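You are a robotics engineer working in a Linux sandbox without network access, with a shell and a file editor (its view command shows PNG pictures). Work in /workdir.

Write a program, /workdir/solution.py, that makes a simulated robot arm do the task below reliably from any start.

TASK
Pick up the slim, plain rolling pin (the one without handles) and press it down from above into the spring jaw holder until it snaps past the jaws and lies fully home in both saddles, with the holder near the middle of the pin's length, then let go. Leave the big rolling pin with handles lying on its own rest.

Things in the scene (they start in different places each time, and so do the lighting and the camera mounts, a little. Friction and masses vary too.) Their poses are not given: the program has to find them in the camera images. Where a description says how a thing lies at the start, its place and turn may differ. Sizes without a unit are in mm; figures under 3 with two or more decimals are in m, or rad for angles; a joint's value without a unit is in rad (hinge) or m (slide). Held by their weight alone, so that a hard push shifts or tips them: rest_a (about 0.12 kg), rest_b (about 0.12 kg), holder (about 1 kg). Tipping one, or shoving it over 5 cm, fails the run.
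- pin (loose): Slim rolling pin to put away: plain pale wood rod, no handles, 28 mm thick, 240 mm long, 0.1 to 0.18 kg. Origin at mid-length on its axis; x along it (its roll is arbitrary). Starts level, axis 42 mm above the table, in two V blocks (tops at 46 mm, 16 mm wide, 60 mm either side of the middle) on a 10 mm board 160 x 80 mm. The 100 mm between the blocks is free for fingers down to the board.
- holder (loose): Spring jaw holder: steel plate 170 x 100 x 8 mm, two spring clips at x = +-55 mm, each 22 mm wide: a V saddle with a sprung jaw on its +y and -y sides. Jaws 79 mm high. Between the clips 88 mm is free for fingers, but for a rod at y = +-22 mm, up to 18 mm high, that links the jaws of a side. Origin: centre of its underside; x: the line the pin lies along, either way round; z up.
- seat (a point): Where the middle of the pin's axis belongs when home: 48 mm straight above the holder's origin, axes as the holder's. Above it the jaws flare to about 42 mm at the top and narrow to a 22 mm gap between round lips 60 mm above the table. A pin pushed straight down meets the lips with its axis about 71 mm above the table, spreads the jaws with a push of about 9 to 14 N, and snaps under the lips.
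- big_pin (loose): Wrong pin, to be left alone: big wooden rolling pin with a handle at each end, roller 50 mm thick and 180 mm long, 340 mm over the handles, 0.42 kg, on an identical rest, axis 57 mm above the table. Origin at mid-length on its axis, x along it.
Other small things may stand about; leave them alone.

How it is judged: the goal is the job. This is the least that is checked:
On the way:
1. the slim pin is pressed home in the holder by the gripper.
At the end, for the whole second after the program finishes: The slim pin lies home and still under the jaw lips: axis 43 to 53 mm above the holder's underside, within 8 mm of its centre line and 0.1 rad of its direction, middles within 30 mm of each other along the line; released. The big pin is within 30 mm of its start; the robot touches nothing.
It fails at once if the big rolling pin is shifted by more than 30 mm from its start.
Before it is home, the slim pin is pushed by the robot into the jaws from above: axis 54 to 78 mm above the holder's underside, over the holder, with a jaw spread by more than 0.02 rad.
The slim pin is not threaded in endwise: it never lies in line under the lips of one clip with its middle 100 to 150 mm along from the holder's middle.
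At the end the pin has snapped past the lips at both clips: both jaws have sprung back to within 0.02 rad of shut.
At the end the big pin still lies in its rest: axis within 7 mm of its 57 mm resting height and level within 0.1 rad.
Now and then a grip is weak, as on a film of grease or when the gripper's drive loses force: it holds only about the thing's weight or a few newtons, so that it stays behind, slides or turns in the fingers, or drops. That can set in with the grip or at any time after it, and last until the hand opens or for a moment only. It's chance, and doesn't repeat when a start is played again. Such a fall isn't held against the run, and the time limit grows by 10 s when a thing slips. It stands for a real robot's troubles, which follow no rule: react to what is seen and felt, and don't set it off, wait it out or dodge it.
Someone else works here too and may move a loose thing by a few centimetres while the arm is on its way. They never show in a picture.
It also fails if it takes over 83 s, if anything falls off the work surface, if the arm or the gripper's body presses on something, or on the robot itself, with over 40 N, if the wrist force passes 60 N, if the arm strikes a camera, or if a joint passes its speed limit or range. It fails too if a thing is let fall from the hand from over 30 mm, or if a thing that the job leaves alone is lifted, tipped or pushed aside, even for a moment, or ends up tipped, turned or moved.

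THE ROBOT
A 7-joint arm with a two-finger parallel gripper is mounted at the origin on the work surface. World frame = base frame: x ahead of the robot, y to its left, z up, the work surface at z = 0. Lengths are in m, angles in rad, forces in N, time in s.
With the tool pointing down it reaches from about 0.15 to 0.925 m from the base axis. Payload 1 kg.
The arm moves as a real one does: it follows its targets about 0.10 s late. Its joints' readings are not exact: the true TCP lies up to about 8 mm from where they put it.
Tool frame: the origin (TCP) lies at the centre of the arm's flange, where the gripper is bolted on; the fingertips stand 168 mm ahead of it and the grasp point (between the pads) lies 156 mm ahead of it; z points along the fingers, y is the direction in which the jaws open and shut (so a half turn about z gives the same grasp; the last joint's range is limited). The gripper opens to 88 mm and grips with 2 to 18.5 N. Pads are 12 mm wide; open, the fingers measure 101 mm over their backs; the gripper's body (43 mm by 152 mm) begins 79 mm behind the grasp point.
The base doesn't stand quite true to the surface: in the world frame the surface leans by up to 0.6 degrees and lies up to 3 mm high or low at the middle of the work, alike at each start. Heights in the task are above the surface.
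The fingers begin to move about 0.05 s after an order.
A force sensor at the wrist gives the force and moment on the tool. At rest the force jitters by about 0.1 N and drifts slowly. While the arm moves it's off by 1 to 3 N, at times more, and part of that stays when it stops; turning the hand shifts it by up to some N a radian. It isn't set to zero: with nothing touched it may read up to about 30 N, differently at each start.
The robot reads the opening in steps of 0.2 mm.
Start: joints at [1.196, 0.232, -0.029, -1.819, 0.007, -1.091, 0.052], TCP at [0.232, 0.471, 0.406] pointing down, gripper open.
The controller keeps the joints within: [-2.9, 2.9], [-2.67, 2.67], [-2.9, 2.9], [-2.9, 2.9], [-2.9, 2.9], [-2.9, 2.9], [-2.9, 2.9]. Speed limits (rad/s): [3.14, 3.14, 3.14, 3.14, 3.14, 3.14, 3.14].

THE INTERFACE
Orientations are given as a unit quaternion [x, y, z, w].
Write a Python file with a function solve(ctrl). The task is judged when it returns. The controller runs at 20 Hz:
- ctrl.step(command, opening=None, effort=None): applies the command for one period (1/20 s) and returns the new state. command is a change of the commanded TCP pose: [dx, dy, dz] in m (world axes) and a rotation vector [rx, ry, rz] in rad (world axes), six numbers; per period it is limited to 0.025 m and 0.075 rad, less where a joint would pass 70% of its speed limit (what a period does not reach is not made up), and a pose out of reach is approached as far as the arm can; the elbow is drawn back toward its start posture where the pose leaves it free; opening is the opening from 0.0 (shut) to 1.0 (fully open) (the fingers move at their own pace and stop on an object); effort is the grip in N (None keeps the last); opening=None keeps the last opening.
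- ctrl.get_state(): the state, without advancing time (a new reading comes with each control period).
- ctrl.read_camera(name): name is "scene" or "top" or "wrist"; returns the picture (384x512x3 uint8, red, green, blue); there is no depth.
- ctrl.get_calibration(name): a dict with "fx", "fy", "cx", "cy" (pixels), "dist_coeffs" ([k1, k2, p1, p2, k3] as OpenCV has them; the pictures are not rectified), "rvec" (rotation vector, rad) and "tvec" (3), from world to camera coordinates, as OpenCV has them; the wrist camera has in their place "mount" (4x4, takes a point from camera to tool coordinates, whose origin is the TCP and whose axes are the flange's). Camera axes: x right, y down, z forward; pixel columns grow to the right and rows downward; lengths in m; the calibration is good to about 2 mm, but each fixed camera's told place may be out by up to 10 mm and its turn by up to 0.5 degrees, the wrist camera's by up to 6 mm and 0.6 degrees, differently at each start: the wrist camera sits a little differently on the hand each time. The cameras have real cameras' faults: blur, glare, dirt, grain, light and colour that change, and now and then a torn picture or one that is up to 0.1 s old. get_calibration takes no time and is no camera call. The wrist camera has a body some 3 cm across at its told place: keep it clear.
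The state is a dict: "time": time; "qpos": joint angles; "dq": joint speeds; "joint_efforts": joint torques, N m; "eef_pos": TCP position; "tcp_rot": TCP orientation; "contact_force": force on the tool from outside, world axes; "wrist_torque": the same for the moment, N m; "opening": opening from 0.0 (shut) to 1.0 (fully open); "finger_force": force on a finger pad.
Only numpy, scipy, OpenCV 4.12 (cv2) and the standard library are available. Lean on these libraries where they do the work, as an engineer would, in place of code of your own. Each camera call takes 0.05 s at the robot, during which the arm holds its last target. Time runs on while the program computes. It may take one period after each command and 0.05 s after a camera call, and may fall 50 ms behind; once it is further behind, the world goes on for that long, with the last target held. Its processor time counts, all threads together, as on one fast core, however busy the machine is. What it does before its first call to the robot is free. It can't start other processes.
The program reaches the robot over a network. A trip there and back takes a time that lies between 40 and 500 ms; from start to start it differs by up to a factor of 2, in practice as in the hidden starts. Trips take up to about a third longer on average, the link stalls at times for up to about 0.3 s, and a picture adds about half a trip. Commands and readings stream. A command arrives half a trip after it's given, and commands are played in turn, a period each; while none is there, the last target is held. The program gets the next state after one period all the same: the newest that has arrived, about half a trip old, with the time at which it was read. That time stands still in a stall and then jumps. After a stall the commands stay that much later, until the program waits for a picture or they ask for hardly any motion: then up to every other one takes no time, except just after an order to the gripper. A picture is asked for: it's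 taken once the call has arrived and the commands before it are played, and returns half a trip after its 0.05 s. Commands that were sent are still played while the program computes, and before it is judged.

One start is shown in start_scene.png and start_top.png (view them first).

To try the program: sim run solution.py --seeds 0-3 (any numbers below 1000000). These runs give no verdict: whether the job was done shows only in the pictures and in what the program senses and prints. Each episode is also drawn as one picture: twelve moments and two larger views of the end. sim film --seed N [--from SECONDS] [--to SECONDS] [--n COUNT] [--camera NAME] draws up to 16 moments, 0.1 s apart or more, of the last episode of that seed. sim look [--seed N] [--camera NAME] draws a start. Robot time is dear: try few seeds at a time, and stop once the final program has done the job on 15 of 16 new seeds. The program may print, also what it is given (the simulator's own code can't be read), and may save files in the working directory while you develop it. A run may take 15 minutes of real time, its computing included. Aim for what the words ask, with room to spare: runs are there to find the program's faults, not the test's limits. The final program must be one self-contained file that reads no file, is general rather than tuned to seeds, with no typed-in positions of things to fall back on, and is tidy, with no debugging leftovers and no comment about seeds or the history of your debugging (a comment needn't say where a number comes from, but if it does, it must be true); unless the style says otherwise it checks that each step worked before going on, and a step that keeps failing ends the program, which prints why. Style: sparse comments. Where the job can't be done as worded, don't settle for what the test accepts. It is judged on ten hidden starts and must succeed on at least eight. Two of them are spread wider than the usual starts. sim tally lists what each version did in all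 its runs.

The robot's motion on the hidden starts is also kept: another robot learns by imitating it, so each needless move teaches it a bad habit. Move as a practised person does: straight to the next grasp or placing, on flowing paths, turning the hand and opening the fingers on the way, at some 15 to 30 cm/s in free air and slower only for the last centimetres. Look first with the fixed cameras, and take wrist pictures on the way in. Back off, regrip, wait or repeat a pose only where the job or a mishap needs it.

View /workdir/start_scene.png

View /workdir/start_top.png

```bash
cd /workdir; ls -la; sim --help; sim run --help; sim look --help; sim film --help; nproc; python3 -V
```

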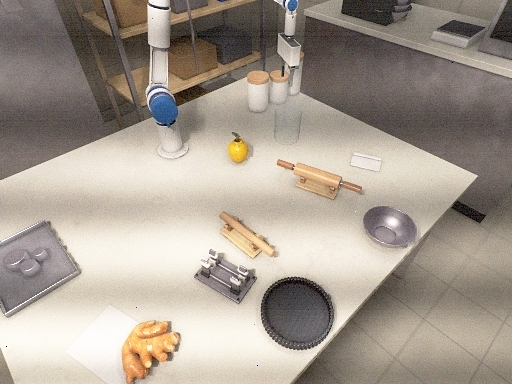

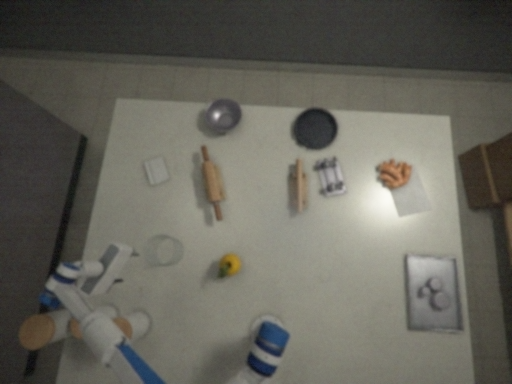

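```text
total 596
drwxr-xr-x  3 agent agent   4096 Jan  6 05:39 .
drwxr-xr-x 23 root  root    4096 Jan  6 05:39 ..
drwxr-xr-x  2 agent agent   4096 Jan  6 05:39 pics
-rw-r--r--  1 agent agent 363864 Jan  1  1970 start_scene.png
-rw-r--r--  1 agent agent 232755 Jan  1  1970 start_top.png
usage: sim [-h] {run,look,film,tally} ...

positional arguments:
  {run,look,film,tally}

options:
  -h, --help            show this help message and exit
usage: sim run [-h] [--seeds SEEDS] [--film] program

positional arguments:
  program

options:
  -h, --help     show this help message and exit
  --seeds SEEDS
  --film
usage: sim look [-h] [--seed SEED] [--camera CAMERA]

options:
  -h, --help       show this help message and exit
  --seed SEED
  --camera CAMERA
usage: sim film [-h] [--seed SEED] [--from START] [--to STOP] [--n N]
                [--camera CAMERA]

options:
  -h, --help       show this help message and exit
  --seed SEED
  --from START
  --to STOP
  --n N
  --camera CAMERA
4
Python 3.13.15
```

```bash
cd /workdir; for s in 0 1 2; do for c in scene top wrist; do sim look --seed $s --camera $c; done; done; ls pics; python3 -c "import cv2,scipy,numpy;print(cv2.__version__,scipy.__version__,numpy.__version__)"; pip list 2>/dev/null
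```

```text
picture: /workdir/pics/look_1.png
picture: /workdir/pics/look_2.png
picture: /workdir/pics/look_3.png
picture: /workdir/pics/look_4.png
picture: /workdir/pics/look_5.png
picture: /workdir/pics/look_6.png
picture: /workdir/pics/look_7.png
picture: /workdir/pics/look_8.png
picture: /workdir/pics/look_9.png
look_1.png
look_2.png
look_3.png
look_4.png
look_5.png
look_6.png
look_7.png
look_8.png
look_9.png
4.12.0 1.16.1 2.3.5
```

```bash
cd /workdir; python3 -c "
import cv2,numpy as np
im=[cv2.imread(f'pics/look_{i}.png') for i in range(1,10)]
print([i.shape for i in im])
cv2.imwrite('m.png',np.vstack([np.hstack(im[i*3:i*3+3]) for i in range(3)]))"
```

View /workdir/m.png

```text
[(384, 512, 3), (384, 512, 3), (384, 512, 3), (384, 512, 3), (384, 512, 3), (384, 512, 3), (384, 512, 3), (384, 512, 3), (384, 512, 3)]
```

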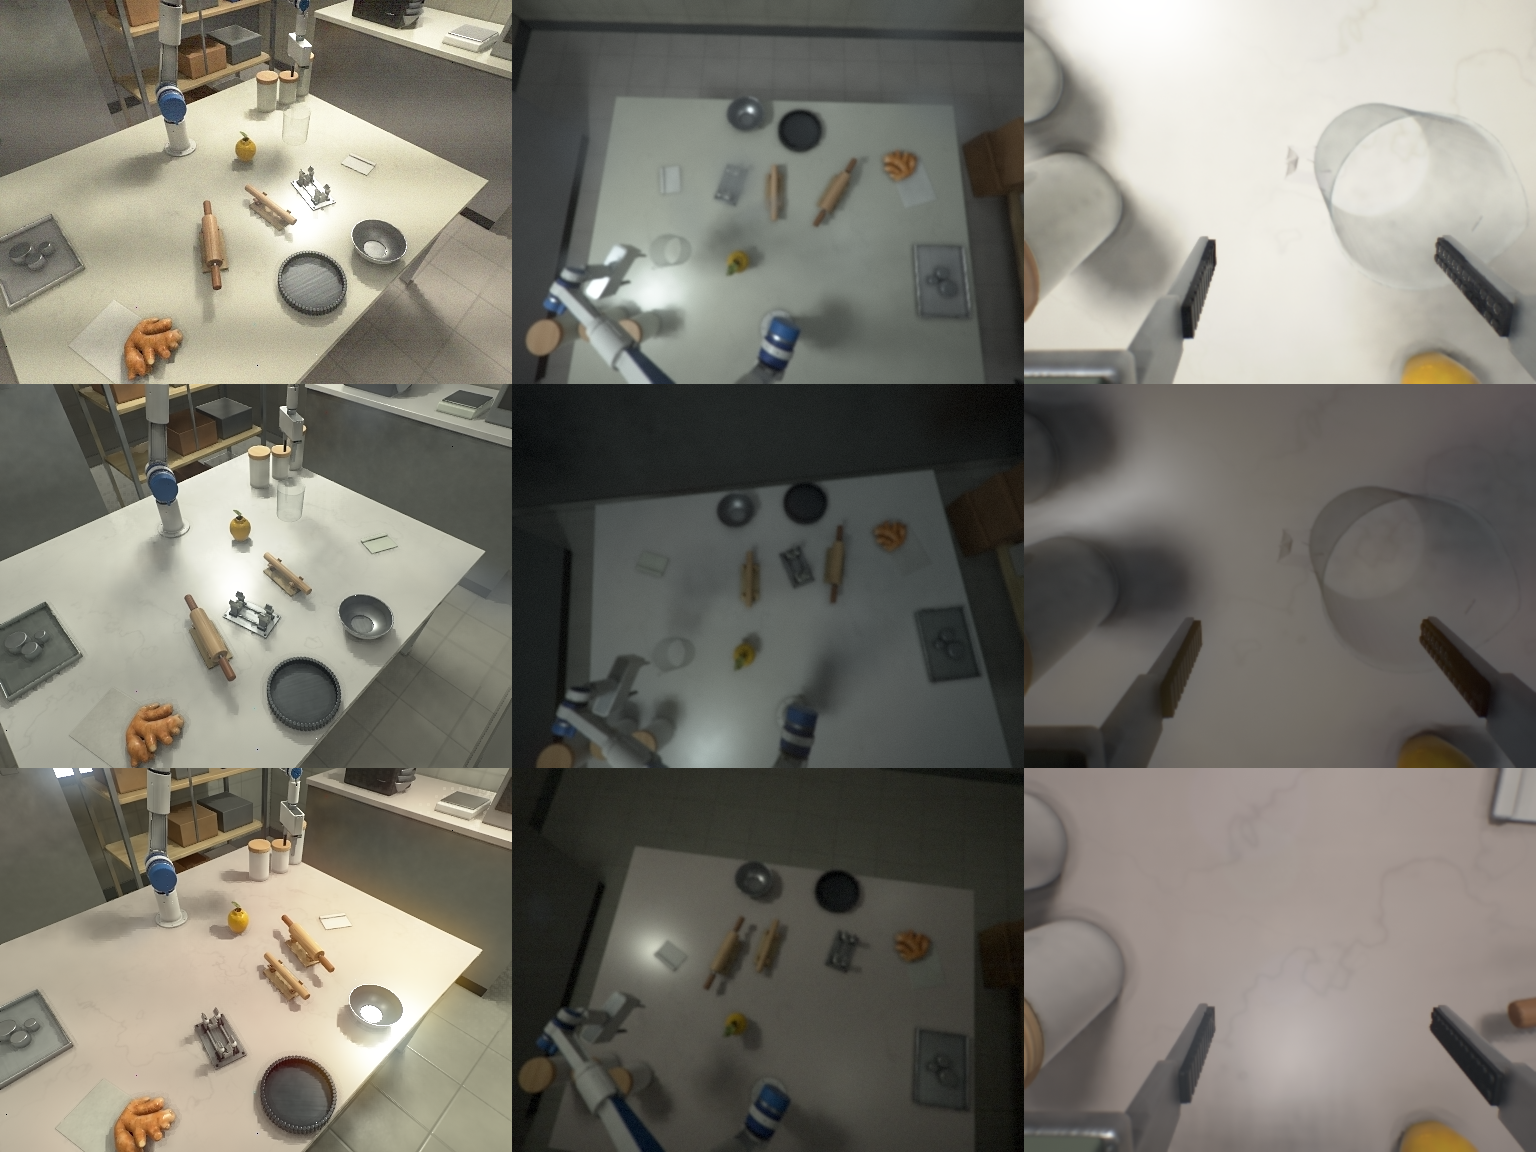

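```bash
cd /workdir; mkdir -p data dev; cat > dev/probe.py <<'E'
import numpy as np, pickle, time, os
def solve(ctrl):
    d={'cal':{n:ctrl.get_calibration(n) for n in ('scene','top','wrist')},'state':ctrl.get_state(),'img':{}}
    for n in ('scene','top','scene','top','wrist'):
        t=ctrl.get_state()['time']
        d['img'].setdefault(n,[]).append(ctrl.read_camera(n))
        print(n,t,ctrl.get_state()['time'])
    for i in range(4):
        print(ctrl.step([0]*6)['time'],end=' ')
    k=len([f for f in os.listdir('/workdir/data') if f.startswith('p')])
    np.set_printoptions(precision=4,suppress=True)
    if k==0: print(d['cal'],d['state'])
    pickle.dump(d,open(f'/workdir/data/p{k}_{int(time.time()*1000)%100000}.pkl','wb'))
E
sim run dev/probe.py --seeds 0-1; ls data
```

```text
seed 0: ran (4.88 s)
  peaks (forces smoothed over 0.04 s; joint_speed as a share of its limit): {'wrist_N': 0.01, 'joint_speed': 0.0}
  printed:
    scene 0.0 0.4667
    top 0.4667 1.0667
    scene 1.0667 1.7167
    top 1.7167 2.3417
    wrist 2.3417 2.975
    3.0333 3.0667 3.1167 3.175 
seed 1: ran (3.44 s)
  peaks (forces smoothed over 0.04 s; joint_speed as a share of its limit): {'wrist_N': 0.01, 'joint_speed': 0.0}
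  printed:
    scene 0.0 0.2417
    top 0.2417 0.6417
    scene 0.6417 1.0083
    top 1.0083 1.3667
    wrist 1.3667 1.7083
    1.7667 1.8083 1.8667 1.9083 {'scene': {'fx': 324.48, 'fy': 324.48, 'cx': 257.34000000000003, 'cy': 202.62, 'dist_coeffs': array([0.028, 0.   , 0.   , 0.   , 0.   ]), 'rvec': array([ 2.249 ,  0.9578, -0.3934]), 'tvec': array([-0.37  , -0.2643,  1.4273])}, 'top': {'fx': 277.78133333333335, 'fy': 277.78133333333335, 'cx': 269.644, 'cy': 194.46533333333335, 'dist_coeffs': array([0., 0., 0., 0., 0.]), 'rvec': array([ 1.9898, -2.2349,  0.2395]), 'tvec': array([0.0567, 0.5278, 1.0874])}, 'wrist': {'fx': 389.408, 'fy': 389.408, 'cx': 253.036, 'cy': 173.66, 'dist_coeffs': array([0., 0., 0., 0., 0.]), 'mount': array([[ 0.0012, -0.9691, -0.2468,  0.0657],
           [ 1.    ,  0.001 ,  0.0011, -0.0166],
           [-0.0008, -0.2468,  0.9691,  0.019 ],
           [ 0.    ,  0.    ,  0.    ,  1.    ]])}} {'time': 0.0, 'qpos': array([ 1.1955,  0.2322, -0.0286, -1.8195,  0.0076, -1.0908,  0.0521]), 'dq': array([-0.0029, -0.0002,  0.0034,  0.0042,  0.0019,  0.0009,  0.0019]), 'joint_efforts': array([ -0.0757, -10.9915,  -0.3855,   6.6309,  -0.2125,   0.0282,
             0.0129]), 'eef_pos': array([0.2325, 0.4708, 0.4056]), 'tcp_rot': array([ 0.8494,  0.5278, -0.0003,  0.0001]), 'contact_force': array([ 0.7743, -5.3608, -2.3766]), 'wrist_torque': array([-0.0538,  0.0141, -0.0671]), 'finger_force': 0.0, 'opening': 0.9997957330912391}
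seed 0 drawn, picture: /workdir/pics/film_2_0.png
seed 1 drawn, picture: /workdir/pics/film_2_1.png
2 run
p0_14407.pkl
p1_15267.pkl
```

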